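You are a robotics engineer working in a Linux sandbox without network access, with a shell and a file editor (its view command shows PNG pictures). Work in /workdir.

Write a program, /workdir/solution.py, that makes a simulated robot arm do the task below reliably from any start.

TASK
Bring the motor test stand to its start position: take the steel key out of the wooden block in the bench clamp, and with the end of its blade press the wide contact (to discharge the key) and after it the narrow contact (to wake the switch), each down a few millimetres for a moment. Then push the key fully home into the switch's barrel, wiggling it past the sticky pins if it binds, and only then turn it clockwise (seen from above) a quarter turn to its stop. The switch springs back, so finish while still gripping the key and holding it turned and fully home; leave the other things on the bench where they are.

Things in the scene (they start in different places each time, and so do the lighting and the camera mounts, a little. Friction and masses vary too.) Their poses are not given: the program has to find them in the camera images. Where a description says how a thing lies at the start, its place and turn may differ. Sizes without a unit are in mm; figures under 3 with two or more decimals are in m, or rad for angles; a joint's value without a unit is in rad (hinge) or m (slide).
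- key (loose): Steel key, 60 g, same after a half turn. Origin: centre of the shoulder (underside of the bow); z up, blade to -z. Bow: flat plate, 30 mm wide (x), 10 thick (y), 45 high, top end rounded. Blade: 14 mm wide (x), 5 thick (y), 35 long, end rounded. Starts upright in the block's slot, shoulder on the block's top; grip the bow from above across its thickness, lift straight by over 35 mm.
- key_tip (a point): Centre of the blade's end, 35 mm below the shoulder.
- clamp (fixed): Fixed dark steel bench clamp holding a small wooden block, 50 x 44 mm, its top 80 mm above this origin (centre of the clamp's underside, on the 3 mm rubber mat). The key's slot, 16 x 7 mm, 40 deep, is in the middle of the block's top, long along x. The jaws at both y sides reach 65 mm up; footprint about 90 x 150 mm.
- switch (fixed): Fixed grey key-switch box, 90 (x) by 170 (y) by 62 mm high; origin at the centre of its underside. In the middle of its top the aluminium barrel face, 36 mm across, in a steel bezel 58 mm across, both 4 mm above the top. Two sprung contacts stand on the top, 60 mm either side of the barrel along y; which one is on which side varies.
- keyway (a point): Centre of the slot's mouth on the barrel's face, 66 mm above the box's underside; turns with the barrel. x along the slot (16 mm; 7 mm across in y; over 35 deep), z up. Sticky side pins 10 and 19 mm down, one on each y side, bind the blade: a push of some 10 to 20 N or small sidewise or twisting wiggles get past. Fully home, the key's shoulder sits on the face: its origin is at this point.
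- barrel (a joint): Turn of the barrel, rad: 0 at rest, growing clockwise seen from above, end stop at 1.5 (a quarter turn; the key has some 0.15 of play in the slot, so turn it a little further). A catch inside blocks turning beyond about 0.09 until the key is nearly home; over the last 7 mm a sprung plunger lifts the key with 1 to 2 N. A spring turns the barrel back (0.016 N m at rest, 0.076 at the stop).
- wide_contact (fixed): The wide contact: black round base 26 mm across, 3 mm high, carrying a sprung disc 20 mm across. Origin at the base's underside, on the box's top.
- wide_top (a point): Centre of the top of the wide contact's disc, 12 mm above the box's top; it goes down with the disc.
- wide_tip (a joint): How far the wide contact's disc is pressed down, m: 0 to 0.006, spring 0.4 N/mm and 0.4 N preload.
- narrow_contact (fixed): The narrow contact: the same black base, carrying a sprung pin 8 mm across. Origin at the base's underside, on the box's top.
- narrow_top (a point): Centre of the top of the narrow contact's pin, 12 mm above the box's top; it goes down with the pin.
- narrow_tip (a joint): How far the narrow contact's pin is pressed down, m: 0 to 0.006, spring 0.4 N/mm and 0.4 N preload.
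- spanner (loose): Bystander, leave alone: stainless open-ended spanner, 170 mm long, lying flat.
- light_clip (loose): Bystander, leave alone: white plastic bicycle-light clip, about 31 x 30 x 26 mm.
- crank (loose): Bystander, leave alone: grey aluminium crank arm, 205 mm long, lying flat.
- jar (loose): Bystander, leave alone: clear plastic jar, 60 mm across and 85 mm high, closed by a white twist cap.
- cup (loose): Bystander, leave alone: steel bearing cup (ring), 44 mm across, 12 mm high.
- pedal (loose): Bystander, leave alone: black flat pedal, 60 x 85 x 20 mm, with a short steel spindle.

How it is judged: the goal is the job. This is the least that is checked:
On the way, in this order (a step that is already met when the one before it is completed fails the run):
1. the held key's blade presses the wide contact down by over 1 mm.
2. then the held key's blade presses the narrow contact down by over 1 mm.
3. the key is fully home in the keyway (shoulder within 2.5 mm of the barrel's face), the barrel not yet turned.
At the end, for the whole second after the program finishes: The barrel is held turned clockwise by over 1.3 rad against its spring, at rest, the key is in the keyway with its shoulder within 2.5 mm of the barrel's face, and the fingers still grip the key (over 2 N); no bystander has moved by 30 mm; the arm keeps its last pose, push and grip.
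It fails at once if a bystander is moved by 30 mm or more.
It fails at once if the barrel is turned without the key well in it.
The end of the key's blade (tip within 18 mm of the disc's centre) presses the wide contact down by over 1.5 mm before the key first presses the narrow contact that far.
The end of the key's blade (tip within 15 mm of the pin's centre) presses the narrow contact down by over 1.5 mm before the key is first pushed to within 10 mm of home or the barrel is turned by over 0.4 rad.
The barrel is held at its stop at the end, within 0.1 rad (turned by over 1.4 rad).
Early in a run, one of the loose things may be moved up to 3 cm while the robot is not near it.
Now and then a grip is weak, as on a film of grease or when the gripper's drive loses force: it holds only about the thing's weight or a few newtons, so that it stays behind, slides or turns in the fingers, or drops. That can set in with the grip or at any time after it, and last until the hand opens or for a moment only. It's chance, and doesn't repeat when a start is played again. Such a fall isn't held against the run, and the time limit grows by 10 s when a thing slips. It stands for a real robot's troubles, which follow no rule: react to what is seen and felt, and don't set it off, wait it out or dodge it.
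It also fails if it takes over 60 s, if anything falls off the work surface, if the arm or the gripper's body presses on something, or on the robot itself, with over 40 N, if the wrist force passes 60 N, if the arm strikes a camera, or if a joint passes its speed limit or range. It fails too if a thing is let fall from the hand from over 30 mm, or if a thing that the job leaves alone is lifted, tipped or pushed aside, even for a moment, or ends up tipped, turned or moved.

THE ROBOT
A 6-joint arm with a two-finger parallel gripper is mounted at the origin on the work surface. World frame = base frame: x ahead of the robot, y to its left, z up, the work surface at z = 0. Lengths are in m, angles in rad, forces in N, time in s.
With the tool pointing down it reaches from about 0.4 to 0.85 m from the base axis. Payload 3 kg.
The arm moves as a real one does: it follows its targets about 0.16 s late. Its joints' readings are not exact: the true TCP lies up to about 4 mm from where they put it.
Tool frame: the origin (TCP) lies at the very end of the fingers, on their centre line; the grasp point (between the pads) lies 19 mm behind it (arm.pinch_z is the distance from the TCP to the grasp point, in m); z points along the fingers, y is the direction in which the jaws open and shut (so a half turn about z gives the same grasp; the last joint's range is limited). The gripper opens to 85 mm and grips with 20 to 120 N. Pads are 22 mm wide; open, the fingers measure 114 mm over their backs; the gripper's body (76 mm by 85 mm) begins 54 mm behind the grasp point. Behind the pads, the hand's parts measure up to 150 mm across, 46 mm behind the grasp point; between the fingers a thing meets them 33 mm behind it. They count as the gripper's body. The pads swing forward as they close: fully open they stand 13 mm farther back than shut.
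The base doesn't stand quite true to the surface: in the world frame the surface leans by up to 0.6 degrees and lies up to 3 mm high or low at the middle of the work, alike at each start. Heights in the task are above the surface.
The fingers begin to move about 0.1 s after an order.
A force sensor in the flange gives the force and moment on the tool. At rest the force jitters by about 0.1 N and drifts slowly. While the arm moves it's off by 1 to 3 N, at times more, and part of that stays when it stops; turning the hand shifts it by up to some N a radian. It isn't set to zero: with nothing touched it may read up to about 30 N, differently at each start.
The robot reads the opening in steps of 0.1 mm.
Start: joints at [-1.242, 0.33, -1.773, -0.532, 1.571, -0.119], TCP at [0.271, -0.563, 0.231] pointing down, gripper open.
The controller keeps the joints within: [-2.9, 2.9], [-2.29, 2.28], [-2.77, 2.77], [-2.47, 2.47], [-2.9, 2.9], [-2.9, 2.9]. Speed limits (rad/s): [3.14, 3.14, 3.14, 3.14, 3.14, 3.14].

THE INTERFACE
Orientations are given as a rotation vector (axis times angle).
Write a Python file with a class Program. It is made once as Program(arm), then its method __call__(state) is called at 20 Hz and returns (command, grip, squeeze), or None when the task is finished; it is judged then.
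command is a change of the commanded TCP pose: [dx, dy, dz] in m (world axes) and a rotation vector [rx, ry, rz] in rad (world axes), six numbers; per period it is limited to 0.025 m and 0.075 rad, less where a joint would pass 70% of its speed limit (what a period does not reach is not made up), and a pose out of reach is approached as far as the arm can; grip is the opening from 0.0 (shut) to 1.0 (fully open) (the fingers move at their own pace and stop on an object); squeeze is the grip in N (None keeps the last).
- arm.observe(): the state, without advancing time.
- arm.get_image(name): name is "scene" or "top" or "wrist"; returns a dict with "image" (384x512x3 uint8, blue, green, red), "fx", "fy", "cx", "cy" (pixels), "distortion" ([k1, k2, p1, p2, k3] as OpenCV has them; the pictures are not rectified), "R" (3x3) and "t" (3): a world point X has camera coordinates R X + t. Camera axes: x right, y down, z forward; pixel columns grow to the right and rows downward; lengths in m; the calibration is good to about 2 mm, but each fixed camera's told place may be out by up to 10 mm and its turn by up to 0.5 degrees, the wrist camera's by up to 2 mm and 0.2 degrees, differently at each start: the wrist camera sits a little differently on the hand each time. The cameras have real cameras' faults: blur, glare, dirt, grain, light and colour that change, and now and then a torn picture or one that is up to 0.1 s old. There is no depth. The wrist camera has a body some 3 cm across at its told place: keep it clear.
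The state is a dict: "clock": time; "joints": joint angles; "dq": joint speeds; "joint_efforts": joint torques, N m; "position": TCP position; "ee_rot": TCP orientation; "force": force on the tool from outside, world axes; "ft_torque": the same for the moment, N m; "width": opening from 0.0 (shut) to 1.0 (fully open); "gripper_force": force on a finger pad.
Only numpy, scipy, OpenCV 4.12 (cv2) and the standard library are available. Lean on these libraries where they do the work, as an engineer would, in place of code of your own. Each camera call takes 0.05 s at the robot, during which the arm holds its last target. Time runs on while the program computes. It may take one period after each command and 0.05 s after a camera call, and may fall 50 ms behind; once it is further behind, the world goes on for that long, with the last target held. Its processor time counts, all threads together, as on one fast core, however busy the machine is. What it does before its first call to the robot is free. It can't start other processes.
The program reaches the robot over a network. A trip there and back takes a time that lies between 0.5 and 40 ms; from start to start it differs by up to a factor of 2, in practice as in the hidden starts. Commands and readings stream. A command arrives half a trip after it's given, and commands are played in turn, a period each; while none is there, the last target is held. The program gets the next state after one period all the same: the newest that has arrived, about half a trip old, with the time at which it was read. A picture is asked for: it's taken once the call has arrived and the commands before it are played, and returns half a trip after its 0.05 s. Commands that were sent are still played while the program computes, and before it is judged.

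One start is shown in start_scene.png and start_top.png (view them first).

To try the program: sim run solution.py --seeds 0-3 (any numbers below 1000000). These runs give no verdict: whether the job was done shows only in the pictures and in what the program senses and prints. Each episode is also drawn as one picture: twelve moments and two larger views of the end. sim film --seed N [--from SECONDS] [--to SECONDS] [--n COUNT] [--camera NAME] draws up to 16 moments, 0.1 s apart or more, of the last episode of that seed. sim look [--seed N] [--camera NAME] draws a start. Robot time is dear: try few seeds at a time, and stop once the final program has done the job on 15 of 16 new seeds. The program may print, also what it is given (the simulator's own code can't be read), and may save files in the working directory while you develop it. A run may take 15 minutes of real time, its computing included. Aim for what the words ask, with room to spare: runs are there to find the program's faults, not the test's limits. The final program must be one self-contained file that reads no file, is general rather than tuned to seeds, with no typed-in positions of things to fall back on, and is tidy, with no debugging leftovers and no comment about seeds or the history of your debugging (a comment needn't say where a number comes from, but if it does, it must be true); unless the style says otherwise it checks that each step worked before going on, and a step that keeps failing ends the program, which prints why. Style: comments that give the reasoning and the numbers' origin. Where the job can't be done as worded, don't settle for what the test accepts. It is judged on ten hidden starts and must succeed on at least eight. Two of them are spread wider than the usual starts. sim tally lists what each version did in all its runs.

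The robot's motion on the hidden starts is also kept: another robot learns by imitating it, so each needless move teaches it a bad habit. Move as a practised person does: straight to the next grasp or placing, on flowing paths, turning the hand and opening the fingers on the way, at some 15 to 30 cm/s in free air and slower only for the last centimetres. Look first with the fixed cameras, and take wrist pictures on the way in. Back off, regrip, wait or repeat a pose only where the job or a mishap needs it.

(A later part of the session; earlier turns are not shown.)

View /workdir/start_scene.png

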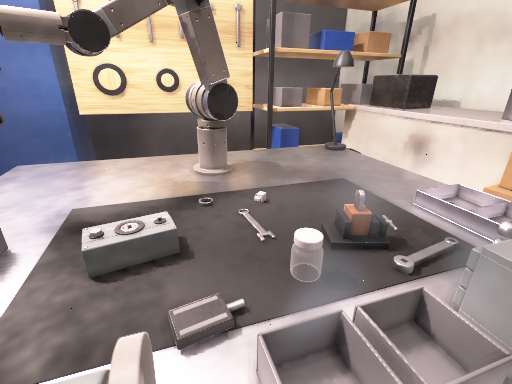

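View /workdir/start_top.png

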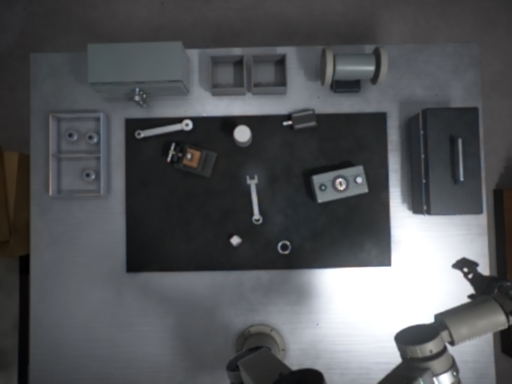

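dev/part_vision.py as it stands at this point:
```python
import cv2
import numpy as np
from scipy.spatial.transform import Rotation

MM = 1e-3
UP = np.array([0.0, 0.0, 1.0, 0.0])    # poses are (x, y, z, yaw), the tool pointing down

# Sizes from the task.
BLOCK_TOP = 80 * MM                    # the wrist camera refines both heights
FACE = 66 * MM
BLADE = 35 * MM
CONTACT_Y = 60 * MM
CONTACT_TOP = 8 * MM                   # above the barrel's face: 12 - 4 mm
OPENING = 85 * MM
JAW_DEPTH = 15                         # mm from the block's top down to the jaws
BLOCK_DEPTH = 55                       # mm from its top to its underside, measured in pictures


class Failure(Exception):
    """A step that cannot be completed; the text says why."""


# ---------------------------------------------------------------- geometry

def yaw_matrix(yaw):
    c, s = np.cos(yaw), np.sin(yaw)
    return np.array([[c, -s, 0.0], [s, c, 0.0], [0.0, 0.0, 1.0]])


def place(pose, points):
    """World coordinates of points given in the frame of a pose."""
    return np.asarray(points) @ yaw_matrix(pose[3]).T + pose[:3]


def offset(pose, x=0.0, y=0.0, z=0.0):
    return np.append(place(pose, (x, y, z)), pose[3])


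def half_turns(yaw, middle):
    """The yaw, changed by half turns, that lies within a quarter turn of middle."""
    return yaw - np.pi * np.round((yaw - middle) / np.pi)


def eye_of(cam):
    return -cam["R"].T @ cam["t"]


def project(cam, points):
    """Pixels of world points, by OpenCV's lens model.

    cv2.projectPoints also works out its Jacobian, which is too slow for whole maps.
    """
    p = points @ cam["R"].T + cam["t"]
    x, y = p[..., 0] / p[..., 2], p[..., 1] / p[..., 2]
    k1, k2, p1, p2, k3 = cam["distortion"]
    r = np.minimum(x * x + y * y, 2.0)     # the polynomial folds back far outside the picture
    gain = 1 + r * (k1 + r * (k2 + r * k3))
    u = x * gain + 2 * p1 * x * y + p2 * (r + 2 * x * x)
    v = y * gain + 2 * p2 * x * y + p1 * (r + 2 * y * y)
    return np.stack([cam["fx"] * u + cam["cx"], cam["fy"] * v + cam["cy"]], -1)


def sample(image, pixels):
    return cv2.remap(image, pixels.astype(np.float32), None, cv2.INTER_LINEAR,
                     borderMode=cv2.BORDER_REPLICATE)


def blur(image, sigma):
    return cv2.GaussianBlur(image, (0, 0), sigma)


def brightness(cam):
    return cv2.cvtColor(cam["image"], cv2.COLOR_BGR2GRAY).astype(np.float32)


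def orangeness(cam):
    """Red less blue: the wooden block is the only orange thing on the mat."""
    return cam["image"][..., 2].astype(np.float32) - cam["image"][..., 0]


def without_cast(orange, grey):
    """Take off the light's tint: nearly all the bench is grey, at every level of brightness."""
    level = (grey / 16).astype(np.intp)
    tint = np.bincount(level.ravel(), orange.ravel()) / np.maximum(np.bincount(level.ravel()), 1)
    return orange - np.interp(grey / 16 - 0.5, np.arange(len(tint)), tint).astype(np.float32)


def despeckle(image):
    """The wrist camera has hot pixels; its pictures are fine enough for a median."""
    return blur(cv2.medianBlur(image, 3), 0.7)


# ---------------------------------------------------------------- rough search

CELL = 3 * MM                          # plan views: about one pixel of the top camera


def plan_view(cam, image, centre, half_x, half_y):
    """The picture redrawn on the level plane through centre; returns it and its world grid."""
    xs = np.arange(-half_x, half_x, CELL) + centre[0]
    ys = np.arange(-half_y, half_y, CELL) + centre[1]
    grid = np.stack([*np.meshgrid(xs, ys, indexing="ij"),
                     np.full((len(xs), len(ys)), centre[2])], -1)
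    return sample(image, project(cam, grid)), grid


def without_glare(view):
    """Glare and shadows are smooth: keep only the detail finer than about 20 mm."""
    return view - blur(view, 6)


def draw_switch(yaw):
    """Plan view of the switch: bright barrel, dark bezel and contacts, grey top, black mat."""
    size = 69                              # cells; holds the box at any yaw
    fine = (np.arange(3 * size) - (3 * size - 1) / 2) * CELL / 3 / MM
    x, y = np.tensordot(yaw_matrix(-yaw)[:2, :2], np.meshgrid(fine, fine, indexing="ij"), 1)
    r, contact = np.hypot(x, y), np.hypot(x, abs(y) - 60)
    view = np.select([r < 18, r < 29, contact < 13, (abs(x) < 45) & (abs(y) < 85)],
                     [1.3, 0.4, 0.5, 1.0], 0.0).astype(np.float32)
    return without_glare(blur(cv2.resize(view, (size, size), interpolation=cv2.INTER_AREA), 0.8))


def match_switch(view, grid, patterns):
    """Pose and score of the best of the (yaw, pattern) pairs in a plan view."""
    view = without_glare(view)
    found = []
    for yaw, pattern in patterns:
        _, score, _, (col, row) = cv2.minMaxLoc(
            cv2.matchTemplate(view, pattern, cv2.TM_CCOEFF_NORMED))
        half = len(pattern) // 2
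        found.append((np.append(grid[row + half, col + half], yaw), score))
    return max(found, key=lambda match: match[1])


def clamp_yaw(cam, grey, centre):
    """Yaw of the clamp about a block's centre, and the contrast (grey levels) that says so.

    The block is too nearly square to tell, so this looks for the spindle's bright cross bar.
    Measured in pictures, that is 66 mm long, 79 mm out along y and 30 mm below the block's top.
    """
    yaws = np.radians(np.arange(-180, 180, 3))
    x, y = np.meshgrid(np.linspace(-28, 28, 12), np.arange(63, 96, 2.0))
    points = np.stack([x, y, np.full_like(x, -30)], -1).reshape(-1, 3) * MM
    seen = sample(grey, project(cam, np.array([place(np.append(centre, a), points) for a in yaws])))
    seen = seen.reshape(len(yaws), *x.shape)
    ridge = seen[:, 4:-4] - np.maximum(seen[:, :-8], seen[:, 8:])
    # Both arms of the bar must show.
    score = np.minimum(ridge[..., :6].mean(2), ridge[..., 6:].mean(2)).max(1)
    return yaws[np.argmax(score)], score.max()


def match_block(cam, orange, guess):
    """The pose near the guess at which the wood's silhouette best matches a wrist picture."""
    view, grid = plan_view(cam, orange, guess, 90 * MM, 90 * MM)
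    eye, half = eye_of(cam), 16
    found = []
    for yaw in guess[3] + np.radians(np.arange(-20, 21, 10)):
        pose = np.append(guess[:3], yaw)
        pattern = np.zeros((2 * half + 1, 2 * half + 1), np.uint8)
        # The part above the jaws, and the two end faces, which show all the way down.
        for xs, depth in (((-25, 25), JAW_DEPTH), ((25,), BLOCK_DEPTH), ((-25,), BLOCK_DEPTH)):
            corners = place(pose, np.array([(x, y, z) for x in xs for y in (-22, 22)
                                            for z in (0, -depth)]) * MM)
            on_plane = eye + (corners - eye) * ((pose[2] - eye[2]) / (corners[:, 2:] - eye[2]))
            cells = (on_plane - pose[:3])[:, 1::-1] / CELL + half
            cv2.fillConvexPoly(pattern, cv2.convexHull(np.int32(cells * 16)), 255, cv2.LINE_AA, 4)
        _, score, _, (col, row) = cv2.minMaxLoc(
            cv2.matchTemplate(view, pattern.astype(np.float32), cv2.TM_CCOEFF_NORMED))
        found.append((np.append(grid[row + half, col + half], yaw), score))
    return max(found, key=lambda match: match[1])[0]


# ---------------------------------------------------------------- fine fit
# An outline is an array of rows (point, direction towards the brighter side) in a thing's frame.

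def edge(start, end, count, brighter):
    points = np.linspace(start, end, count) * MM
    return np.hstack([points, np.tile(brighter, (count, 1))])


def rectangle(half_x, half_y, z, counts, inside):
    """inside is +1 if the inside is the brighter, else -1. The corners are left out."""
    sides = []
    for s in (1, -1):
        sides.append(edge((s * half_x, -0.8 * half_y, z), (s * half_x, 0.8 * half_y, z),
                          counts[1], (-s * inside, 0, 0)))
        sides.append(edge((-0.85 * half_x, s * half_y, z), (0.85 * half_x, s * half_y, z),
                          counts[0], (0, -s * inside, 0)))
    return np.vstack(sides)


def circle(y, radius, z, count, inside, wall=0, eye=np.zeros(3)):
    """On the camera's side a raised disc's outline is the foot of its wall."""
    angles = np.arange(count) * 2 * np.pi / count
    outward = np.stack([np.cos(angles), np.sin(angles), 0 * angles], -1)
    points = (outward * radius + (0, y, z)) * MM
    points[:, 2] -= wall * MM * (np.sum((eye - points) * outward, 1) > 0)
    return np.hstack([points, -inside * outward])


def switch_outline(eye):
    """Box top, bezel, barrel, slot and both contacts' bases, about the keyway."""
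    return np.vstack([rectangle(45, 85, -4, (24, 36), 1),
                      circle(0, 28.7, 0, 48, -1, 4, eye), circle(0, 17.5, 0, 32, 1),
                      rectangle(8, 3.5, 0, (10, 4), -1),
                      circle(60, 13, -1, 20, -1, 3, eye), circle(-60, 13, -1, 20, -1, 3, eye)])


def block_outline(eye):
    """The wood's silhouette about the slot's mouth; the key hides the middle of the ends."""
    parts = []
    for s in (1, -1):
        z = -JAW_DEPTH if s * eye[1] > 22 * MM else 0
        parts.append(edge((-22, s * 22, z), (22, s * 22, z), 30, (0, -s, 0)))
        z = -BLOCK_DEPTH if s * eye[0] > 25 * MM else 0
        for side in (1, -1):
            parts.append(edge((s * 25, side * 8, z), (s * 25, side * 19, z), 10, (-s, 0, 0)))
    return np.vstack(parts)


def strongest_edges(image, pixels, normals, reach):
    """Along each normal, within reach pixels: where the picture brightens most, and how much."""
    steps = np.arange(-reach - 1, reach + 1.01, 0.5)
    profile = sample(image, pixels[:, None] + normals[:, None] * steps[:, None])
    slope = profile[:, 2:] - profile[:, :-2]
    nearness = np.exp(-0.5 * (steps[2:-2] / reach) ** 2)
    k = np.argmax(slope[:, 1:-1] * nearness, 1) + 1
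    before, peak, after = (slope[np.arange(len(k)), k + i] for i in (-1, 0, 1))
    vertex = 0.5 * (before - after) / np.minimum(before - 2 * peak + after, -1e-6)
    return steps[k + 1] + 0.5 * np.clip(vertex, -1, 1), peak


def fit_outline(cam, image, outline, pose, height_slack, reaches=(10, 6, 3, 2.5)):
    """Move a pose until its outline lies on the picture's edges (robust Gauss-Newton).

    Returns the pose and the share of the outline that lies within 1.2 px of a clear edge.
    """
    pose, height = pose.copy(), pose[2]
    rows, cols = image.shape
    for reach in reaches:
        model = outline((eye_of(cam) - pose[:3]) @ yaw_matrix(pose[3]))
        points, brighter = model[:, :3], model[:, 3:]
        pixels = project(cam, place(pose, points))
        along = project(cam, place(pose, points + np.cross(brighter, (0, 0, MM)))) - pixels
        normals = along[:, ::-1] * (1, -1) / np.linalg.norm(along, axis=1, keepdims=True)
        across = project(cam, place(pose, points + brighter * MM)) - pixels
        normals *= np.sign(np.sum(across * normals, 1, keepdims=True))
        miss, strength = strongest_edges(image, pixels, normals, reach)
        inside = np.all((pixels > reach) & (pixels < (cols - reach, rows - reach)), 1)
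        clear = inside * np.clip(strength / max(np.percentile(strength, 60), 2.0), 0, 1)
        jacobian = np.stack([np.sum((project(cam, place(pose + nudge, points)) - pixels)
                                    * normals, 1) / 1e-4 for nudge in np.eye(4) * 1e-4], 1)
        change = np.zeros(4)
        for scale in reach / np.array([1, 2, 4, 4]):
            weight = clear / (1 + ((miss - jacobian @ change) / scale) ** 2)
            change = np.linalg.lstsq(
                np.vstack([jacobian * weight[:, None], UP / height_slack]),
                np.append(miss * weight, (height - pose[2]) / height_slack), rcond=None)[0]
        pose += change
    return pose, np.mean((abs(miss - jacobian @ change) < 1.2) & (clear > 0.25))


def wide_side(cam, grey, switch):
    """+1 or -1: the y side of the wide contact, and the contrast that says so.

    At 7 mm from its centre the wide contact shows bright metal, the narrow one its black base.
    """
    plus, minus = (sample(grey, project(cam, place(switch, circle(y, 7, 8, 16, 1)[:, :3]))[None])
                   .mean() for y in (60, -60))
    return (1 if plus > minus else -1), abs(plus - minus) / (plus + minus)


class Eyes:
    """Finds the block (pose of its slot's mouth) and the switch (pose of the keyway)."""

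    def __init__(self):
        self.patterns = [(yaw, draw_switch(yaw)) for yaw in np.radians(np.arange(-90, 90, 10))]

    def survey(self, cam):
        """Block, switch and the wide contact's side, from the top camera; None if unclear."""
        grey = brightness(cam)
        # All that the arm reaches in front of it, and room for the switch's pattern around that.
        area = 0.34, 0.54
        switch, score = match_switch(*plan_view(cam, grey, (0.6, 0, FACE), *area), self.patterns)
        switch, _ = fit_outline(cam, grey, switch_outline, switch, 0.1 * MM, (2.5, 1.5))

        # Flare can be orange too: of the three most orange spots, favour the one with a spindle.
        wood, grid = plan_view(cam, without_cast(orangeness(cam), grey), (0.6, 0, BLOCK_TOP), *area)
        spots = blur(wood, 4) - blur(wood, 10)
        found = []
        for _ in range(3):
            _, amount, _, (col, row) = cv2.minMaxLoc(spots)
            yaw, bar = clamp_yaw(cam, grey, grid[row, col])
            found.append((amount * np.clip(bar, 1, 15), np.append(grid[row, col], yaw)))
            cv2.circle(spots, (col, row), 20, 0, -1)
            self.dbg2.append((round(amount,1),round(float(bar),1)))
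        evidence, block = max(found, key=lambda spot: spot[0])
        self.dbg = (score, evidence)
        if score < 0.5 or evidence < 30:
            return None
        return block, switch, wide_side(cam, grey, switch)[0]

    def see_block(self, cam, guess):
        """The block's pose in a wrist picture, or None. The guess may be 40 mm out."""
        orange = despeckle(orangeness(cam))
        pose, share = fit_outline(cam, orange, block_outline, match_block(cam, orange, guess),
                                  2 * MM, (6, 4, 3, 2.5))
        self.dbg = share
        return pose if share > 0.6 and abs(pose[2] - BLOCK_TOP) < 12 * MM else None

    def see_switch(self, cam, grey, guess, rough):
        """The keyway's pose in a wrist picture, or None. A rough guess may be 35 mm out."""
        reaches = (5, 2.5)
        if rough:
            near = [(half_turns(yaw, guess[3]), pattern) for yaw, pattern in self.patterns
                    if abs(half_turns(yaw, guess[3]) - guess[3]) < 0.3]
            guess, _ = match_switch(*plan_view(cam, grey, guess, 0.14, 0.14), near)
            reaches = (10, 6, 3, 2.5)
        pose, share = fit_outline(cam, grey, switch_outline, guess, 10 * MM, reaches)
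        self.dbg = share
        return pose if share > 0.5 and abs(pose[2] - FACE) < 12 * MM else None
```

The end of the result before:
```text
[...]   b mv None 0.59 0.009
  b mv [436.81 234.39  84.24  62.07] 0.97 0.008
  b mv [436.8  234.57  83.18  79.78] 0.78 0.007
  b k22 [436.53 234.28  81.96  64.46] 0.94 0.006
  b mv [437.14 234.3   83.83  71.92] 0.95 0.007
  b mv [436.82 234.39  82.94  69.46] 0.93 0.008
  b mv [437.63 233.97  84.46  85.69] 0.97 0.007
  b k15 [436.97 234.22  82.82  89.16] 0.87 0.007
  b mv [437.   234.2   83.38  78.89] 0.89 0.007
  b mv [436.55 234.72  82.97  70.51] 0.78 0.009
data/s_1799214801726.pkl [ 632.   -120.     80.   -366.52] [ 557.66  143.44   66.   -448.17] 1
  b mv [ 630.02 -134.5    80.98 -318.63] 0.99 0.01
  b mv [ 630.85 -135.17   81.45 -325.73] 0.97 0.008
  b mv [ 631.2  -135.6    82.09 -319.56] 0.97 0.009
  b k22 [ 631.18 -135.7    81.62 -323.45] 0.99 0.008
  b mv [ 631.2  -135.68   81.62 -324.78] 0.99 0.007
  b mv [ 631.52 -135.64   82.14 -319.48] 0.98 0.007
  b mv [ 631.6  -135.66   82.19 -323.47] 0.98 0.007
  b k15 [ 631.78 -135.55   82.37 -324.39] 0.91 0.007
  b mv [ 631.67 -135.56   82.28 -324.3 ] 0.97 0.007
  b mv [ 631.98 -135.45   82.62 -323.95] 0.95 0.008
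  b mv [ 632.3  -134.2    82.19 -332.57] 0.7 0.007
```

```bash
cd /workdir; cat > dev/t5.py <<'E'
import sys,pickle,glob,time; sys.path.insert(0,'dev')
from part_vision import *
cam=pickle.load(open(sorted(glob.glob('data/g_*'))[0],'rb'))['top']; out=[]
for s,yaw in ((26,.44),(46,-.09),(44,.55),(51,-.52),(76,.3),(30,-.16)):
    cam['image']=cv2.imread('data/top/%d.png'%s); g=brightness(cam)
    v,grid=plan_view(cam,without_cast(orangeness(cam),g),(.6,0,.08),.34,.54); v=blur(v,4)-blur(v,10)
    c,r=cv2.minMaxLoc(v)[3]; p=np.append(grid[r,c],yaw)
    G=np.stack([*np.meshgrid(np.arange(-50,50,.5)*MM,np.arange(-40,110,.5)*MM,indexing='ij'),np.full((200,300),-.03)],-1)
    im=sample(cam['image'],project(cam,place(p,G))); im=cv2.convertScaleAbs(im,alpha=1.8)
    for k in (0,71,87): cv2.line(im,((k+40)*2,0),((k+40)*2,30),(0,255,0))
    out.append(im)
cv2.imwrite('pics/m.png',np.vstack([np.hstack(out[:3]),np.hstack(out[3:])]))
E
python3 dev/t5.py
```

View /workdir/pics/m.png

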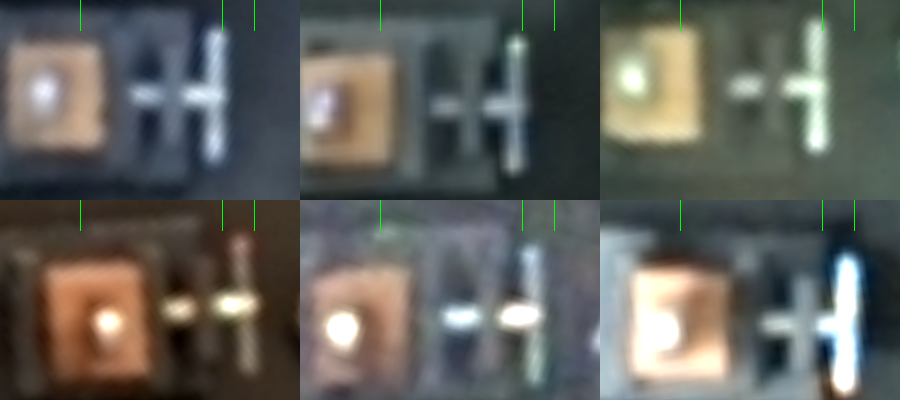

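```bash
cd /workdir; sed -i 's/np.arange(63, 96, 2.0)/np.arange(55, 104, 2.0)/; s/np.clip(bar, 1, 15)/np.clip(bar, 3, 25)/; s/evidence < 30/evidence < 60/' dev/part_vision.py; python3 dev/t3.py | head -80 | awk '{print}' | cut -c1-120 | sed -n '16p;27p;45p;47p;52p;77p'
cat > dev/t6.py <<'E'
import sys,pickle,glob,time; sys.path.insert(0,'dev')
from part_vision import *
from scipy.spatial.transform import Rotation as Rot
np.set_printoptions(precision=1,suppress=True,linewidth=250)
for f in sorted(glob.glob('data/p_*')):
    log,ims=pickle.load(open(f,'rb'))
    c=ims[4]; R=Rot.from_rotvec(c['st']['ee_rot']).as_matrix()
    hand=dict(c,R=c['R']@R,t=c['R']@c['st']['position']+c['t']); print(eye_of(hand)*1000)
    ys=np.arange(-25,25.01,.25); zs=np.arange(50,-25,-.25)
    X=np.stack([np.full((len(zs),len(ys)),11.),*np.meshgrid(ys,zs)],-1)*MM
    for c in ims[6:8]:
        v=sample(despeckle(brightness(c)),project(hand,X))
        gy=np.gradient(v,axis=1); gz=np.gradient(v,axis=0)
        from scipy.signal import find_peaks
        for z0,z1 in ((26,31),(5,15),(-9,-3),(-22,-16)):
            p=gy[(zs>z0)&(zs<z1)].mean(0); k=find_peaks(abs(p),height=1.5)[0]; print('y',z0,z1,[(float(ys[i]),round(float(p[i]),1)) for i in k])
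        for y0,y1 in ((-1,2),(-3,4),(7,11),(-10,-6),(13,16)):
            p=gz[:,(ys>y0)&(ys<y1)].mean(1); k=find_peaks(abs(p),height=1)[0]; print('z',y0,y1,[(float(zs[i]),round(float(p[i]),1)) for i in k])
E
python3 dev/t6.py
```

View /workdir/pics/m.png

```text
15 [ 0.59 -0.23  0.08 -0.31] [  0.88 529.22] [(21.2, 87.7), (15.2, 2.3), (15.1, 12.9)] 0.053
26 [ 0.58 -0.12  0.08  0.42] [  0.91 560.  ] [(22.4, 49.0), (14.5, 0.7), (7.2, 0.2)] 0.048
44 [ 0.51 -0.25  0.08  0.52] [  0.83 528.51] [(21.1, 45.5), (9.4, 0.9), (8.1, 1.3)] 0.064
46 [ 0.54 -0.32  0.08 -0.1 ] [  0.87 498.24] [(19.9, 37.0), (7.8, 0.7), (7.6, 10.6)] 0.056
51 [ 0.65  0.06  0.08 -0.52] [  0.89 294.56] [(19.6, 15.1), (6.0, 0.6), (5.4, 0.2)] 0.056
76 [ 0.69 -0.19  0.08  0.31] [  0.78 325.9 ] [(22.0, 14.8), (6.4, 0.7), (5.6, 1.0)] 0.05
[  81.1   -0.5 -143.8]
y 26 31 [(-16.0, -9.4), (-8.25, -7.9), (-5.75, 13.2), (-1.5, -19.4), (3.25, 20.4), (8.5, -8.5), (9.75, -10.8), (12.25, 7.1), (12.75, 6.7), (18.75, -3.3), (20.75, 6.4), (22.5, 5.7)]
y 5 15 [(-9.25, -3.1), (-8.75, -3.0), (-8.25, -3.0), (-3.75, -11.5), (5.75, 13.5), (11.75, 3.0), (12.25, 3.0), (14.0, 2.0)]
y -9 -3 [(-10.25, -17.8), (-7.25, -1.7), (-5.75, -2.0), (-3.5, -4.5), (7.5, 1.5), (12.25, 24.3)]
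y -22 -16 [(-15.25, -4.6), (-10.25, 15.0), (-7.75, -1.8), (-6.0, -2.4), (-4.25, 9.0), (6.25, -14.5), (7.5, 4.3), (9.75, 2.1), (12.5, -10.3), (17.75, 5.5)]
z -1 2 [(43.25, 3.3), (42.75, 3.3), (41.25, 6.3), (40.25, 6.3), (39.0, 4.8), (38.5, 4.8), (37.25, 1.1), (35.75, -1.5), (33.75, -6.4), (32.75, -8.5), (31.75, -8.4), (30.0, -3.5), (18.75, -2.4), (18.0, -2.2), (16.75, -1.2), (-11.5, 1.4)]
z -3 4 [(43.25, 2.4), (42.75, 2.4), (41.0, 5.1), (39.0, 4.1), (37.0, 1.0), (33.75, -3.7), (32.5, -5.5), (31.75, -5.3), (30.5, -2.9), (30.0, -2.9), (27.25, -1.7), (26.25, -3.1), (25.5, -2.8), (23.75, -2.5), (23.0, -1.1), (22.25, -1.1), (18.75, -1.7), (16.75, -1.1), (-11.5, 1.4)]
z 7 11 [(32.5, -1.8), (30.75, -3.8), (29.5, -5.8), (28.75, -5.8), (27.75, -7.0), (23.25, 3.6), (22.5, 3.5), (9.25, 5.4), (8.75, 5.8), (7.75, 3.8), (6.25, 1.1), (-3.5, -13.5), (-4.5, -12.3), (-22.75, 1.0)]
z -10 -6 [(41.25, -1.1), (40.75, -1.1), (39.5, -2.1), (39.0, -2.3), (37.25, -3.9), (35.75, -4.8), (35.0, -4.8), (34.0, -4.4), (33.25, -4.3), (32.0, -2.9), (29.5, 1.2), (29.0, 1.3), (27.75, 2.2), (27.0, 2.2), (26.0, 2.2), (23.75, 1.1), (11.75, 3.4), (10.75, 3.4), (9.75, 3.5), (8.5, 1.8), (-3.0, -5.5), (-4.0, -12.9), (-5.5, -6.6), (-6.75, -1.5)]
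z 13 16 [(49.0, -1.1), (47.25, -1.5), (46.25, -1.7), (45.0, -2.1), (44.5, -2.1), (43.0, -2.4), (42.25, -2.3), (41.5, -3.0), (41.0, -2.8), (40.25, -2.8), (34.0, 1.1), (16.75, 3.1), (15.75, 4.2), (15.0, 4.0), (13.75, 3.4), (-8.5, -1.8), (-9.5, -9.0), (-10.5, -16.4), (-11.75, -7.7), (-13.5, -1.3), (-14.75, -4.3), (-15.75, -4.0), (-16.75, -1.6)]
y 26 31 [(-23.25, 17.6), (-13.5, -2.0), (-11.25, -14.7), (-8.25, 22.0), (-1.5, -19.7), (3.25, 20.0), (7.75, -18.9), (11.0, 9.4), (13.5, 1.8), (14.0, 1.7), (20.5, -13.4)]
y 5 15 [(-22.5, 13.6), (-6.0, 2.5), (-3.75, -16.6), (6.0, 17.3), (11.0, 2.0), (13.5, 1.6), (18.0, -19.4)]
y -9 -3 [(-10.25, -17.3), (-5.75, -2.9), (-3.5, -3.5), (4.75, -1.5), (7.0, 5.8), (9.75, 1.8), (12.25, 19.3), (16.0, -22.7)]
y -22 -16 [(-16.25, -23.3), (-10.25, 13.6), (-5.75, -2.6), (-4.25, 8.4), (6.25, -12.5), (7.25, 6.1), (10.0, 1.9), (12.5, -12.8), (18.0, 5.3)]
z -1 2 [(48.5, 3.5), (47.0, 8.7), (46.0, 8.7), (45.25, 7.4), (44.0, 7.0), (42.0, 2.1), (35.75, -2.0), (33.75, -6.6), (33.0, -6.2), (31.75, -5.7), (30.0, -1.9), (18.75, -1.8), (18.0, -1.7)]
z -3 4 [(48.75, 2.5), (47.0, 7.2), (46.0, 7.2), (45.0, 8.0), (44.0, 8.0), (42.0, 3.3), (35.75, -1.2), (33.75, -4.1), (32.5, -4.2), (31.75, -4.0), (30.5, -1.8), (19.75, -2.3), (18.75, -3.4), (18.0, -3.3), (16.75, -2.4)]
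z 7 11 [(47.5, -1.5), (37.75, 1.3), (36.5, 1.1), (35.75, 1.0), (35.0, 1.0), (17.25, 1.2), (16.75, 1.3), (15.75, 1.7), (14.25, 2.8), (12.5, 3.4), (10.75, 2.9), (10.0, 3.1), (8.75, 1.7), (7.75, 1.1), (3.75, -2.2), (0.0, 3.8), (-2.0, -3.3), (-3.5, -11.0), (-4.5, -8.9)]
z -10 -6 [(48.5, -1.1), (41.25, 1.6), (40.5, 1.6), (39.5, 2.7), (39.0, 2.6), (37.75, 2.8), (37.25, 3.1), (36.5, 2.9), (35.75, 2.4), (35.0, 2.4), (22.75, -1.2), (22.25, -1.1), (5.25, -2.4), (4.75, -2.4), (3.75, -2.2), (1.5, 1.6), (0.5, 4.1), (-3.0, -5.2), (-4.0, -10.8), (-5.5, -4.9), (-6.75, -1.0)]
z 13 16 [(48.75, -4.9), (48.25, -4.3), (47.5, -4.6), (46.0, -2.6), (16.75, 1.5), (15.75, 3.7), (14.5, 4.0), (13.75, 3.9), (5.0, -2.3), (4.25, -2.3), (3.75, -2.3), (0.5, 3.2), (-8.25, -1.2), (-9.75, -1.3), (-11.5, -2.3), (-12.5, -5.9), (-13.5, -10.9), (-14.75, -11.6), (-16.75, -1.4)]
[  81.1   -0.5 -143.8]
y 26 31 [(-13.5, -10.4), (-5.25, 20.1), (-1.0, -15.9), (3.25, 12.3), (4.5, -2.0), (8.25, 4.8), (16.25, -11.2), (17.0, -11.4), (20.0, -1.9)]
y 5 15 [(-7.5, -5.5), (-4.25, 2.0), (-3.0, -3.8), (5.25, 2.3), (6.75, -2.0), (16.75, 4.1), (18.75, 4.9), (19.25, 5.2), (20.0, 5.2)]
y -9 -3 [(-9.5, -11.4), (-3.5, -11.0), (6.0, 11.3), (12.25, 13.1)]
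y -22 -16 [(-15.0, -14.3), (-10.0, 2.5), (-4.0, 8.4), (6.25, -3.9), (12.5, -2.4), (17.75, 2.8)]
z -1 2 [(34.5, -3.6), (32.5, -7.5), (31.75, -7.5), (30.0, -3.9), (28.5, -1.0), (18.5, -1.3), (17.0, -2.3), (16.5, -2.3), (-18.25, 1.0)]
z -3 4 [(34.5, -2.3), (33.75, -2.6), (32.5, -4.9), (32.0, -4.9), (23.25, -1.9), (22.5, -1.9), (22.0, -1.9), (21.25, -1.9), (19.75, -1.3), (18.5, -2.0), (17.0, -2.6), (16.5, -2.4)]
z 7 11 [(32.25, 2.3), (30.75, 3.4), (19.75, -1.4), (18.5, -3.8), (17.0, -7.2), (16.0, -8.4), (15.5, -9.0), (14.25, -5.3), (11.75, 1.6), (1.5, 3.6), (0.0, 8.6), (-1.0, 7.4), (-2.0, 2.5), (-4.0, -3.5), (-5.5, -11.3), (-6.25, -9.7)]
z -10 -6 [(37.5, -1.5), (37.0, -1.5), (36.25, -1.8), (35.5, -1.8), (34.75, -1.7), (34.0, -1.5), (33.5, -1.5), (32.75, -1.1), (32.25, -1.1), (14.25, 1.1), (12.75, 2.0), (10.5, 3.9), (8.75, 3.6), (8.0, 3.2), (7.25, 3.1), (6.5, 1.9), (-4.25, -1.2), (-5.25, -6.7), (-6.5, -12.5), (-7.75, -7.1), (-8.75, -1.6), (-15.0, -1.1), (-15.75, -1.1)]
z 13 16 [(42.25, 1.0), (24.25, -5.0), (23.5, -5.1), (22.75, -5.0), (22.0, -4.5), (20.75, -3.7), (4.0, 6.9), (2.75, 4.1), (-15.75, -16.5)]
y 26 31 [(-20.75, 26.7), (-10.75, -17.1), (-8.75, 22.6), (-6.25, -2.1), (-5.25, -3.6), (-1.0, -6.4), (3.25, -7.3), (8.5, -10.7), (10.5, 10.7), (13.75, 2.3)]
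y 5 15 [(-18.75, 21.6), (-3.75, -15.6), (6.0, 17.5)]
y -9 -3 [(-16.75, 26.1), (-9.5, -10.5), (-3.5, -8.0), (6.0, 11.2), (12.25, 11.9)]
y -22 -16 [(-15.75, 7.1), (-14.25, -10.3), (-10.0, 1.9), (-5.0, -1.9), (-4.0, 9.3), (6.25, -5.9), (12.5, -3.4), (17.5, 19.3)]
z -1 2 [(49.5, 5.2), (47.75, 1.3), (34.5, -1.6), (33.25, -1.6), (32.25, -2.0), (18.5, -1.3), (17.25, -2.8), (16.5, -2.8), (15.5, -1.2)]
z -3 4 [(49.5, 6.2), (47.75, 2.5), (34.5, -1.1), (33.75, -1.2), (32.5, -1.2), (31.75, -1.2), (18.5, -1.8), (17.25, -3.0), (16.5, -3.0), (15.25, -1.4)]
z 7 11 [(24.25, 1.9), (23.25, 3.0), (22.5, 3.1), (21.75, 3.3), (20.75, 3.2), (19.75, 2.8), (19.0, 2.9), (18.25, 2.5), (17.0, 1.8), (4.0, 1.5), (3.5, 1.5), (-4.0, -3.0), (-5.5, -10.7), (-6.25, -10.0)]
z -10 -6 [(47.0, 1.2), (46.0, 1.3), (45.0, 2.0), (44.25, 2.0), (43.0, 2.7), (42.25, 2.7), (41.5, 3.1), (40.75, 3.2), (38.75, 2.3), (19.75, 1.5), (18.0, 1.0), (4.0, 1.7), (3.5, 1.7), (-5.25, -5.2), (-6.5, -11.9), (-7.75, -6.6), (-8.75, -1.4), (-15.0, -1.7), (-15.75, -1.7), (-16.75, -1.1)]
z 13 16 [(27.0, 4.7), (25.5, 2.8), (4.0, 1.4), (-15.75, -16.4)]
Exception ignored on flushing sys.stdout:
BrokenPipeError: [Errno 32] Broken pipe
```

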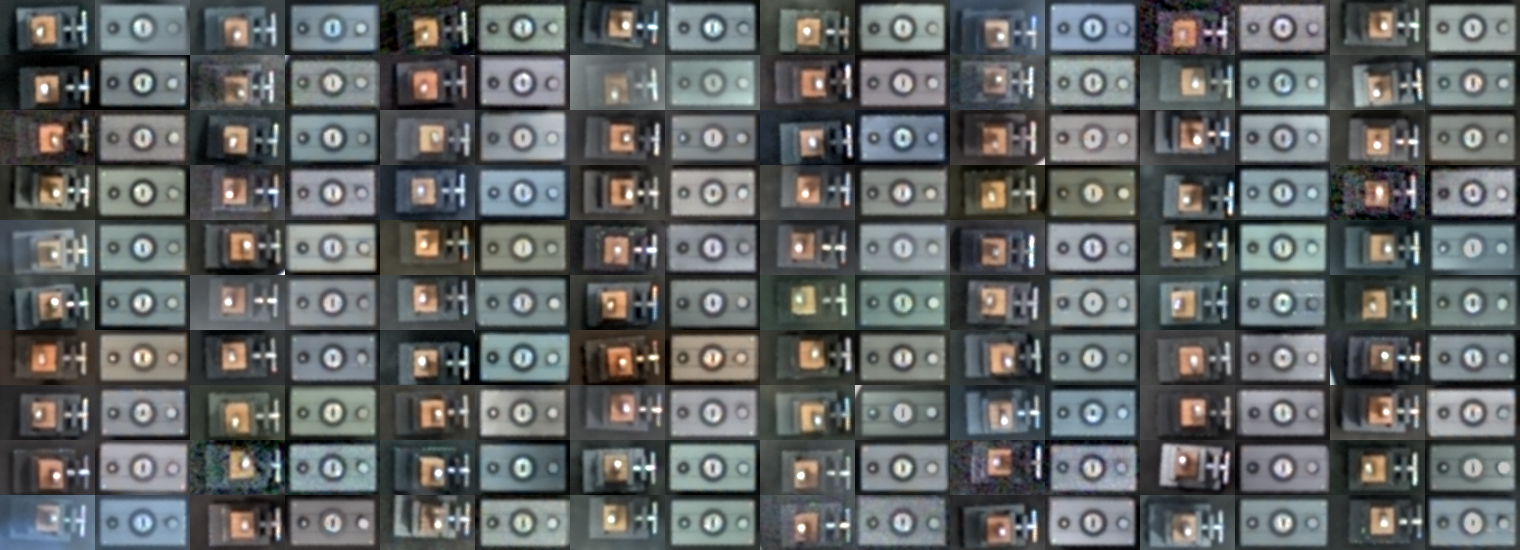

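```bash
cd /workdir; python3 - <<'E'
s=open('dev/part_vision.py').read()
import re
s=''.join(l for l in s.splitlines(True) if 'self.dbg' not in l)
s=s.replace("edge((-22, s * 22, z), (22, s * 22, z), 30","edge((-22, s * 22.3, z), (22, s * 22.3, z), 30").replace("edge((s * 25, side * 8, z), (s * 25, side * 19, z), 10, (-s, 0, 0))","edge((s * 25.3, side * 8, z), (s * 25.3, side * 19, z), 10, (-s, 0, 0))")
open('dev/part_vision.py','w').write(s)
E
cat > dev/part_hand.py <<'E'


class HandView:
    """The key and the pads as the wrist camera sees them, redrawn on the pads' front plane.

    Lengths here are mm in the tool's frame, as the camera's told place has it.
    """

    PLANE = 11.0
    STEP = 0.25
    YS = np.arange(-18, 18.01, STEP)
    ZS = np.arange(-16, 56.01, STEP)

    def __init__(self, cam, state):
        tool = Rotation.from_rotvec(state["ee_rot"]).as_matrix()
        cam = dict(cam, R=cam["R"] @ tool, t=cam["R"] @ state["position"] + cam["t"])
        y, z = np.meshgrid(self.YS, self.ZS)
        self.pixels = project(cam, np.stack([np.full_like(y, self.PLANE), y, z], -1) * MM)
        self.eye = eye_of(cam) / MM
        self.centres = np.arange(-4, 4.01, 0.05)
        self.votes = np.zeros_like(self.centres)

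    def columns(self, image, ys):
        return interp1d(self.YS, image)(ys)

    def both_sides(self, across, centres, half):
        return np.sqrt(self.columns(across, centres - half) * self.columns(across, centres + half))

    def add(self, grey):
        view = sample(grey, self.pixels)
        along, across = (np.sqrt(abs(slope)) for slope in np.gradient(view))
        for half, low, high in ((11.1, -11, -7), (4.85, 0, 14)):
            rows = (self.ZS > low) & (self.ZS < high)
            self.votes += (self.both_sides(across[rows], self.centres, half) ** 2).sum(0)

    @property
    def centre(self):
        return self.centres[np.argmax(self.votes)]
E
cat > dev/part_task.py <<'E'


# ---------------------------------------------------------------- motion

PERIOD = 0.05
CRUISE = 0.26                          # m/s in free air
RAMP = 0.5                             # s to reach it
TURN_RATE = 1.2                        # rad/s; the controller allows 1.5


def progress(u, ramp):
    """Share of a stroke done at time share u: the speed rises and falls as half a cosine."""
    u = min(max(u, 0.0), 1.0)
    if u > 0.5:
        return 1 - progress(1 - u, ramp)
    if u < ramp:
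        return (u / 2 - ramp / (2 * np.pi) * np.sin(np.pi * u / ramp)) / (1 - ramp)
    return (u - ramp / 2) / (1 - ramp)


class Path:
    """The commanded pose as a sum of overlapping strokes, so moves and corrections blend."""

    def __init__(self, pose):
        self.goal = pose.copy()
        self.sent = pose.copy()
        self.strokes = []

    def add(self, change, start, duration):
        """Add a stroke and return the time at which it ends."""
        self.strokes.append((change, start, duration))
        self.goal = self.goal + change
        return start + duration

    def halt(self):
        self.goal, self.strokes = self.sent.copy(), []

    def command(self, time):
        self.strokes = [s for s in self.strokes if time < s[1] + s[2]]
        left = sum(change * (1 - progress((time - start) / duration, min(0.5, RAMP / duration)))
                   for change, start, duration in self.strokes)
        step = self.goal - left - self.sent
        # The controller drops what exceeds its limits, which would lose track of the pose.
        step /= max(1.0, np.linalg.norm(step[:3]) / 0.0245, abs(step[3]) / 0.072)
        self.sent = self.sent + step
        return [*step[:3], 0.0, 0.0, step[3]]


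# ---------------------------------------------------------------- the task

GRIP_HEIGHT = 11 * MM                  # fingertips above the shoulder: the pads cover the bow
READY = 40 * MM / OPENING
SQUEEZE = 80.0
CONTACT_TRAVEL = 3 * MM
LEVEL = np.array([1.0, 1.0, 0.0, 1.0])
BUMP = 3 * MM


class Program:
    def __init__(self, arm):
        self.arm = arm
        self.eyes = Eyes()
        self.grip = 1.0
        self.hand = None
        self.job = self.run()

    def __call__(self, state):
        self.state, self.now = state, state["clock"]
        try:
            return next(self.job), self.grip, SQUEEZE
        except StopIteration:
            return None
        except Failure as reason:
            print(f"Stopped at {self.now:.1f} s: {reason}")
            return None

    @property
    def position(self):
        return self.state["position"]

    @property
    def yaw(self):
        x_axis = Rotation.from_rotvec(self.state["ee_rot"]).apply((1, 0, 0))
        return np.arctan2(x_axis[1], x_axis[0])

    def distance(self, pose):
        return np.linalg.norm(self.position[:2] - pose[:2])

    def tick(self, ahead=0.0):
        yield self.path.command(self.now + PERIOD + ahead)

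    def until(self, done, patience, what):
        deadline = self.now + patience
        while not done():
            if self.now > deadline:
                raise Failure(f"the arm did not get {what}")
            yield from self.tick()

    def until_time(self, time):
        while self.now < time:
            yield from self.tick()

    def picture(self, name="wrist"):
        yield from self.tick(PERIOD)
        cam = self.arm.get_image(name)
        self.state = self.arm.observe()
        self.now = self.state["clock"]
        return cam

    def across(self, pose, start=None, least=0.0):
        change = (pose - self.path.goal) * LEVEL
        length = max(np.linalg.norm(change[:2]) / CRUISE, abs(change[3]) / TURN_RATE)
        duration = length + min(RAMP, np.sqrt(length))
        return self.path.add(change, self.now if start is None else start, max(duration, least, 0.15))

    def to_height(self, z, duration, start=None):
        return self.path.add(UP * (z - self.path.goal[2]), self.now if start is None else start,
                             duration)

    def run(self):
        self.path = Path(np.append(self.position, self.yaw))
        yield from self.survey()
        yield from self.reach_key()
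        yield from self.grasp()
        yield from self.lift()
        yield from self.carry()
        yield from self.press(self.wide, 2 * MM)
        yield from self.hop(-self.wide * CONTACT_Y)
        yield from self.press(-self.wide, 0.5 * MM)
        yield from self.hop(0.0)
        yield from self.line_up()
        yield from self.insert()
        yield from self.turn()

    def survey(self):
        for _ in range(4):
            found = self.eyes.survey(self.arm.get_image("top"))
            self.now = self.arm.observe()["clock"]
            if found:
                break
            yield from self.until_time(self.now + 0.3)
        else:
            raise Failure("the top camera does not show both the clamp and the switch")
        self.block, self.switch, side = found
        base = np.arctan2(self.switch[1], self.switch[0]) - 0.13
        yaw = half_turns(self.switch[3], base - 1.0 + np.pi / 2)
        self.wide = side * round(np.cos(yaw - self.switch[3]))
        self.switch[3] = yaw
        self.block[3] = half_turns(self.block[3], np.clip((yaw + self.yaw) / 2, -0.3, 0.3))

    def spot_block(self):
        for _ in range(8):
            pose = self.eyes.see_block((yield from self.picture()), self.block)
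            if pose is not None:
                change, self.block = pose - self.block, pose
                self.note('block', pose)
                return change
            self.note('block none')
            yield from self.until_time(self.now + 0.1)
        raise Failure("the wrist camera does not show the key's block")

    def reach_key(self):
        self.grip = READY
        end = self.across(self.block)
        self.to_height(self.block[2] + 80 * MM, end - self.now)
        yield from self.until(lambda: self.distance(self.block) < 0.11, 6, "to the clamp")
        change = yield from self.spot_block()
        self.switch[:2] += change[:2]
        end = self.across(self.block, least=max(0.45, end - self.now))
        self.to_height(self.block[2] + GRIP_HEIGHT, 1.05, end - 0.4)
        for height in (66 * MM, 42 * MM):
            yield from self.until(lambda: self.position[2] < self.block[2] + height, 3, "down")
            for _ in range(3):
                change = yield from self.spot_block()
                if np.linalg.norm(change[:2]) < 3 * MM:
                    break
            self.across(self.block, least=0.3)
            self.to_height(self.block[2] + GRIP_HEIGHT, 0.3)

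    def grasp(self):
        yield from self.until(lambda: self.position[2] < self.path.goal[2] + 4 * MM, 3, "to the key")
        self.grip = 0.0
        cam = yield from self.picture()
        self.note('grasp view', self.eyes.see_block(cam, self.block))
        yield from self.until(lambda: self.state["gripper_force"] > 10 or self.state["width"] < 0.05, 2, "its fingers shut")
        self.hand = HandView((yield from self.picture()), self.state)
        sag = np.append(self.position - self.path.sent[:3], 0.0)
        self.note('sag', sag)
        self.path.sent += sag
        self.path.goal += sag
        self.key = (self.block[:3] - self.position) @ yaw_matrix(self.block[3])
        self.key[1] = 0.0
        self.note('key', self.key)

    def lift(self):
        start = self.now
        outward = np.append(self.block[:2] / np.linalg.norm(self.block[:2]), (0, 0)) * BUMP
        self.path.add(outward, start, 0.15)
        self.path.add(-outward, start + 0.35, 0.35)
        self.to_height(self.path.goal[2] + 68 * MM, 0.9)
        yield from self.until_time(start + 0.5)

    def tool_for(self, y, z):
        """The tool's pose that puts the blade's end at (0, y, z) from the keyway."""
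        return offset(self.switch, -self.key[0], y - self.key[1], z + BLADE - self.key[2])

    def spot_switch(self, rough=False):
        for _ in range(8):
            cam = yield from self.picture()
            grey = despeckle(brightness(cam))
            pose = self.eyes.see_switch(cam, grey, self.switch, rough)
            if pose is not None:
                change, self.switch = pose - self.switch, pose
                self.hand.add(grey)
                self.key[1] = -self.hand.centre * MM
                self.note('switch', pose, self.hand.centre, wide_side(cam, grey, pose))
                return change
            rough = True
            self.note('switch none')
            yield from self.until_time(self.now + 0.1)
        raise Failure("the wrist camera does not show the switch")

    def carry(self):
        y = self.wide * CONTACT_Y
        end = self.across(self.tool_for(y, 0))
        yield from self.until(lambda: self.distance(self.switch) < 0.12
                              and self.distance(self.path.goal) < 0.11, 6, "to the switch")
        yield from self.spot_switch(rough=True)
        end = self.across(self.tool_for(y, 0), least=max(0.4, end - self.now))
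        self.to_height(self.tool_for(y, CONTACT_TOP + 1 * MM)[2], 0.8, end - 0.4)
        yield from self.until(lambda: self.position[2] < self.tool_for(y, CONTACT_TOP + 22 * MM)[2], 3, "down")
        for _ in range(3):
            change = yield from self.spot_switch()
            if np.linalg.norm(change[:3]) < 3 * MM:
                break
        self.across(self.tool_for(y, 0), least=0.3)

    def press(self, side, margin):
        stop = self.tool_for(side * CONTACT_Y, CONTACT_TOP - CONTACT_TRAVEL)[2]
        self.to_height(stop + margin, 0.3)
        forces = []
        while self.position[2] > stop + 4 * MM or len(forces) < 2:
            forces.append(self.state["force"][2])
            yield from self.tick()
        rest = np.median(forces[-6:])
        while self.state["force"][2] - rest < 4.0:
            if self.position[2] < stop - 5 * MM:
                raise Failure("no contact")
            self.path.goal[2] = min(self.path.goal[2], self.position[2] - 1.2 * MM)
            yield from self.tick()
        self.path.halt()
        miss = self.position[2] - stop
        self.note('press', miss * 1000, self.state["force"][2] - rest)
        self.key += (-0.39 * miss, 0, -miss)

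    def hop(self, y):
        start = self.now
        self.to_height(self.tool_for(y, CONTACT_TOP + 9 * MM)[2], 0.4)
        end = self.across(self.tool_for(y, 0), start + 0.25)
        self.to_height(self.tool_for(y, (CONTACT_TOP if y else 0) + 2.5 * MM)[2], 0.5, end - 0.3)
        yield from self.spot_switch()
        yield from self.until(lambda: self.distance(self.path.goal) < 25 * MM, 3, "across")
        yield from self.spot_switch()
        self.across(self.tool_for(y, 0), least=0.2)

    def line_up(self):
        yield from self.until(lambda: self.position[2] < self.tool_for(0, 7 * MM)[2], 3, "down")
        yield from self.spot_switch()
        self.across(self.tool_for(0, 0))
        deadline = self.now + 1.2
        while self.distance(self.path.goal) > 0.5 * MM and self.now < deadline:
            yield from self.tick()
        self.note('lined up', self.position - self.path.goal[:3], self.key)

    def insert(self):
        home = self.tool_for(0, -BLADE)[2]
        forces, heights = [], []
        looks = [15 * MM, 24 * MM]
        while True:
            depth = home + BLADE - self.position[2]
            if depth < -1 * MM or not forces:
                forces.append(self.state["force"])
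                rest = np.median(forces[-6:], 0)
            force = self.state["force"] - rest
            heights.append(self.position[2])
            stalled = len(heights) > 4 and heights[-4] - heights[-1] < 0.3 * MM and force[2] > 6
            if depth > BLADE - 2 * MM and (stalled or force[2] > 9):
                break
            if depth > BLADE + 3 * MM or len(heights) > 200:
                raise Failure("not home")
            lead = 1.8 * MM if depth < 2 * MM else 3.2 * MM
            want = max(self.position[2] - lead, min(home, self.position[2] - 1.0 * MM))
            if force[2] > 28:
                self.path.goal[2] += 0.2 * MM
            else:
                self.path.goal[2] = min(self.path.goal[2], want)
            self.give_way(force)
            if looks and depth > looks[0]:
                looks.pop(0)
                yield from self.picture()
            else:
                yield from self.tick()
        self.note('home', (self.position[2] - home) * 1000, force)
        self.path.goal[2] = self.position[2] - 0.3 * MM
        self.rest = rest
        yield from self.picture()

    def give_way(self, force):
        sideways = force[:2] - np.clip(force[:2], -2, 2)
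        self.path.goal[:2] += np.clip(sideways * 0.012 * MM, -0.15 * MM, 0.15 * MM)

    def turn(self):
        start, rest = self.path.goal[3], self.state["ft_torque"][2]
        end = self.path.add(np.array([0, 0, 0, -1.52]), self.now, 1.7)
        while self.now < end or self.state["ft_torque"][2] - rest < 0.25:
            if self.now > end:
                self.path.goal[3] = min(self.path.goal[3], self.yaw - 0.05)
            if start - self.yaw > 1.8:
                raise Failure("no stop")
            self.give_way(self.state["force"] - self.rest)
            yield from self.tick()
        self.path.goal[3] = self.yaw - 0.005
        self.note('turned', start - self.yaw)
        yield from self.until_time(self.now + 0.4)
        yield from self.picture()
        self.note('end', start - self.yaw, self.state["force"] - self.rest, self.state["ft_torque"][2] - rest)
E
cat > dev/part_log.py <<'E'


import pickle, time, sys
np.set_printoptions(precision=4, suppress=True, linewidth=200)
_P = Program
class _Arm:
    def __init__(s, arm, owner): s.arm, s.owner = arm, owner
    def observe(s): return s.arm.observe()
    def get_image(s, name):
        c = s.arm.get_image(name); s.owner.ims.append(dict(c, st=s.arm.observe(), tag=s.owner.tag(), name=name)); return c
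class Program(_P):
    def __init__(s, arm):
        s.log, s.ims = [], []; s.name = '/workdir/data/r_%d.pkl' % (time.time() * 1000 % 1e9)
        super().__init__(_Arm(arm, s)); print(s.name)
    def note(s, *a): print('%.2f' % s.now, *[np.round(x*1000,1) if isinstance(x,np.ndarray) and abs(x).max()<3 else x for x in a])
    def tag(s):
        names = []; f = sys._getframe()
        if s.job.gi_running:
            while f: names.append(f.f_code.co_name); f = f.f_back
            names = names[::-1]; names = names[names.index('run'):] if 'run' in names else names
            names = names[len(names)-names[::-1].index('run')-1:]
        else:
            g = s.job
            while g is not None and g.gi_frame is not None: names.append(g.gi_code.co_name); g = g.gi_yieldfrom
        return '/'.join(n for n in names[1:] if n not in ('tick', 'until', 'until_time', 'picture', 'get_image', 'tag'))
    def __call__(s, st):
        try: c = super().__call__(st)
        except Exception:
            import traceback; traceback.print_exc(file=sys.stdout); c = None
        s.log.append((st, s.path.sent.copy(), s.tag()))
        if c is None or np.linalg.norm(st['force'] - s.log[0][0]['force']) > 52: pickle.dump((s.log, s.ims), open(s.name, 'wb'))
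        return c
E
cat > dev/build.sh <<'E'
cd /workdir; cat dev/part_vision.py dev/part_hand.py dev/part_task.py > dev/cur.py; cat dev/cur.py dev/part_log.py > dev/dbg.py
E
sed -i 's/^from scipy.spatial.transform/from scipy.interpolate import interp1d\nfrom scipy.spatial.transform/' dev/part_vision.py; sh dev/build.sh; sim run dev/dbg.py --seeds 1-3
```

```text
seed 1: ran (10.99 s, 0.06 s of it while the program computed)
  peaks (forces smoothed over 0.04 s; joint_speed as a share of its limit): {'wrist_N': 16.97, 'joint_speed': 0.17}
  printed:
    /workdir/data/r_215455383.pkl
    3.28 block [610.5 112.5  83.1 550. ]
    3.98 block [611.6 112.1  83.2 544.9]
    4.27 block [611.5 111.8  81.9 551. ]
    4.61 grasp view [610.9 111.6  81.5 552.9]
    5.01 sag [ 0.3 -0.2  0.9  0. ]
    5.01 key [ -0.2   0.  -11.9]
    7.16 switch [ 487.1 -262.6   64.9  -77.8] -0.6000000000000121 (1, np.float32(0.3834924))
    7.95 switch [ 486.7 -262.2   65.1  -75.1] -0.4000000000000128 (1, np.float32(0.36653152))
    Stopped at 9.7 s: no contact
seed 2: ran (19.67 s)
  peaks (forces smoothed over 0.04 s; joint_speed as a share of its limit): {'wrist_N': 17.76, 'joint_speed': 0.4}
  printed:
    /workdir/data/r_215455386.pkl
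    2.48 block [ 630.7 -132.6   80.6 -323.5]
    3.27 block [ 630.8 -135.6   80.3 -327.3]
    3.46 block [ 630.7 -135.3   80.3 -322.5]
    3.80 grasp view [ 630.3 -135.3   79.5 -315.9]
    4.20 sag [ 0.3 -0.2  0.9  0. ]
    4.20 key [ -0.4   0.  -11.9]
    6.15 switch [ 547.8  135.8   67.3 -433.9] 1.349999999999981 (1, np.float32(0.38694966))
    6.89 switch [ 548.4  136.3   66.4 -434.8] 1.349999999999981 (1, np.float32(0.23850855))
    7.64 press 1.0581604164512233 4.274060233421222
    7.78 switch [ 548.4  136.3   66.2 -434.8] 1.349999999999981 (1, np.float32(0.13370423))
    8.93 switch [ 547.4  137.1   65.9 -438.1] 1.349999999999981 (1, np.float32(0.4429548))
    9.78 press -0.038664983616487625 6.88242192611444
    9.93 switch [ 547.4  136.9   66.2 -436.2] 1.349999999999981 (1, np.float32(0.278314))
    10.78 switch [ 547.7  136.7   65.9 -437.2] 1.349999999999981 (1, np.float32(0.44858524))
    11.07 switch [ 547.8  136.7   65.9 -436.3] 1.349999999999981 (1, np.float32(0.48971632))
    11.22 lined up [-0.4  0.1 -0.1] [ -0.8  -1.3 -12.9]
    14.70 home 0.15073420957097128 [-2.8018  0.445  10.3357]
    17.80 turned 1.699073679395392
    18.35 end 1.7048133424101037 [ 0.2349 -3.2096 15.0428] 0.24222670714020106
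seed 3: ran (30.82 s)
  peaks (forces smoothed over 0.04 s; joint_speed as a share of its limit): {'wrist_N': 40.38, 'joint_speed': 0.4}
  printed:
    /workdir/data/r_215455383.pkl
    3.42 block [435.3 237.5  79.6  45.1]
    4.22 block [437.  233.9  82.3  63.1]
    4.36 block [436.9 234.3  82.   71.5]
    4.51 block [437.1 234.   82.9  72. ]
    4.71 grasp view [436.8 234.1  81.5  79.2]
    5.10 sag [-0.1  1.7 -0.3  0. ]
    5.10 key [ -0.    0.  -10.7]
    8.04 switch [ 607.9 -274.    67.  -331.9] 1.0999999999999819 (-1, np.float32(0.34379515))
    8.79 switch [ 606.4 -274.4   65.8 -329.4] 1.0999999999999819 (-1, np.float32(0.25825495))
    11.64 press 1.0112927727097127 4.092109449120396
    11.79 switch [ 606.5 -274.5   65.9 -328.5] 1.0999999999999819 (-1, np.float32(0.113726296))
    12.93 switch [ 607.8 -274.9   65.6 -328.3] 1.0999999999999819 (-1, np.float32(0.263769))
    15.48 press 0.6441479689979629 6.344558168305751
    15.62 switch [ 608.  -275.    65.7 -329.2] 1.0999999999999819 (-1, np.float32(0.23326968))
    16.48 switch [ 607.4 -274.6   65.9 -331.2] 1.0999999999999819 (-1, np.float32(0.28832164))
    17.02 switch [ 607.2 -274.7   65.5 -328.5] 1.0999999999999819 (-1, np.float32(0.28097072))
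    18.23 lined up [ 0.1 -2.   0.9] [ -0.7  -1.1 -12.3]
    25.76 home -0.12731978922798926 [-3.0459 -3.2426  6.9368]
    28.96 turned 1.7043796106629026
    29.51 end 1.7062409979587707 [-6.8735 -4.1877 40.2859] 0.16289259469704356
seed 1 drawn, picture: /workdir/pics/film_10_1.png
seed 2 drawn, picture: /workdir/pics/film_10_2.png
seed 3 drawn, picture: /workdir/pics/film_10_3.png
3 run
```

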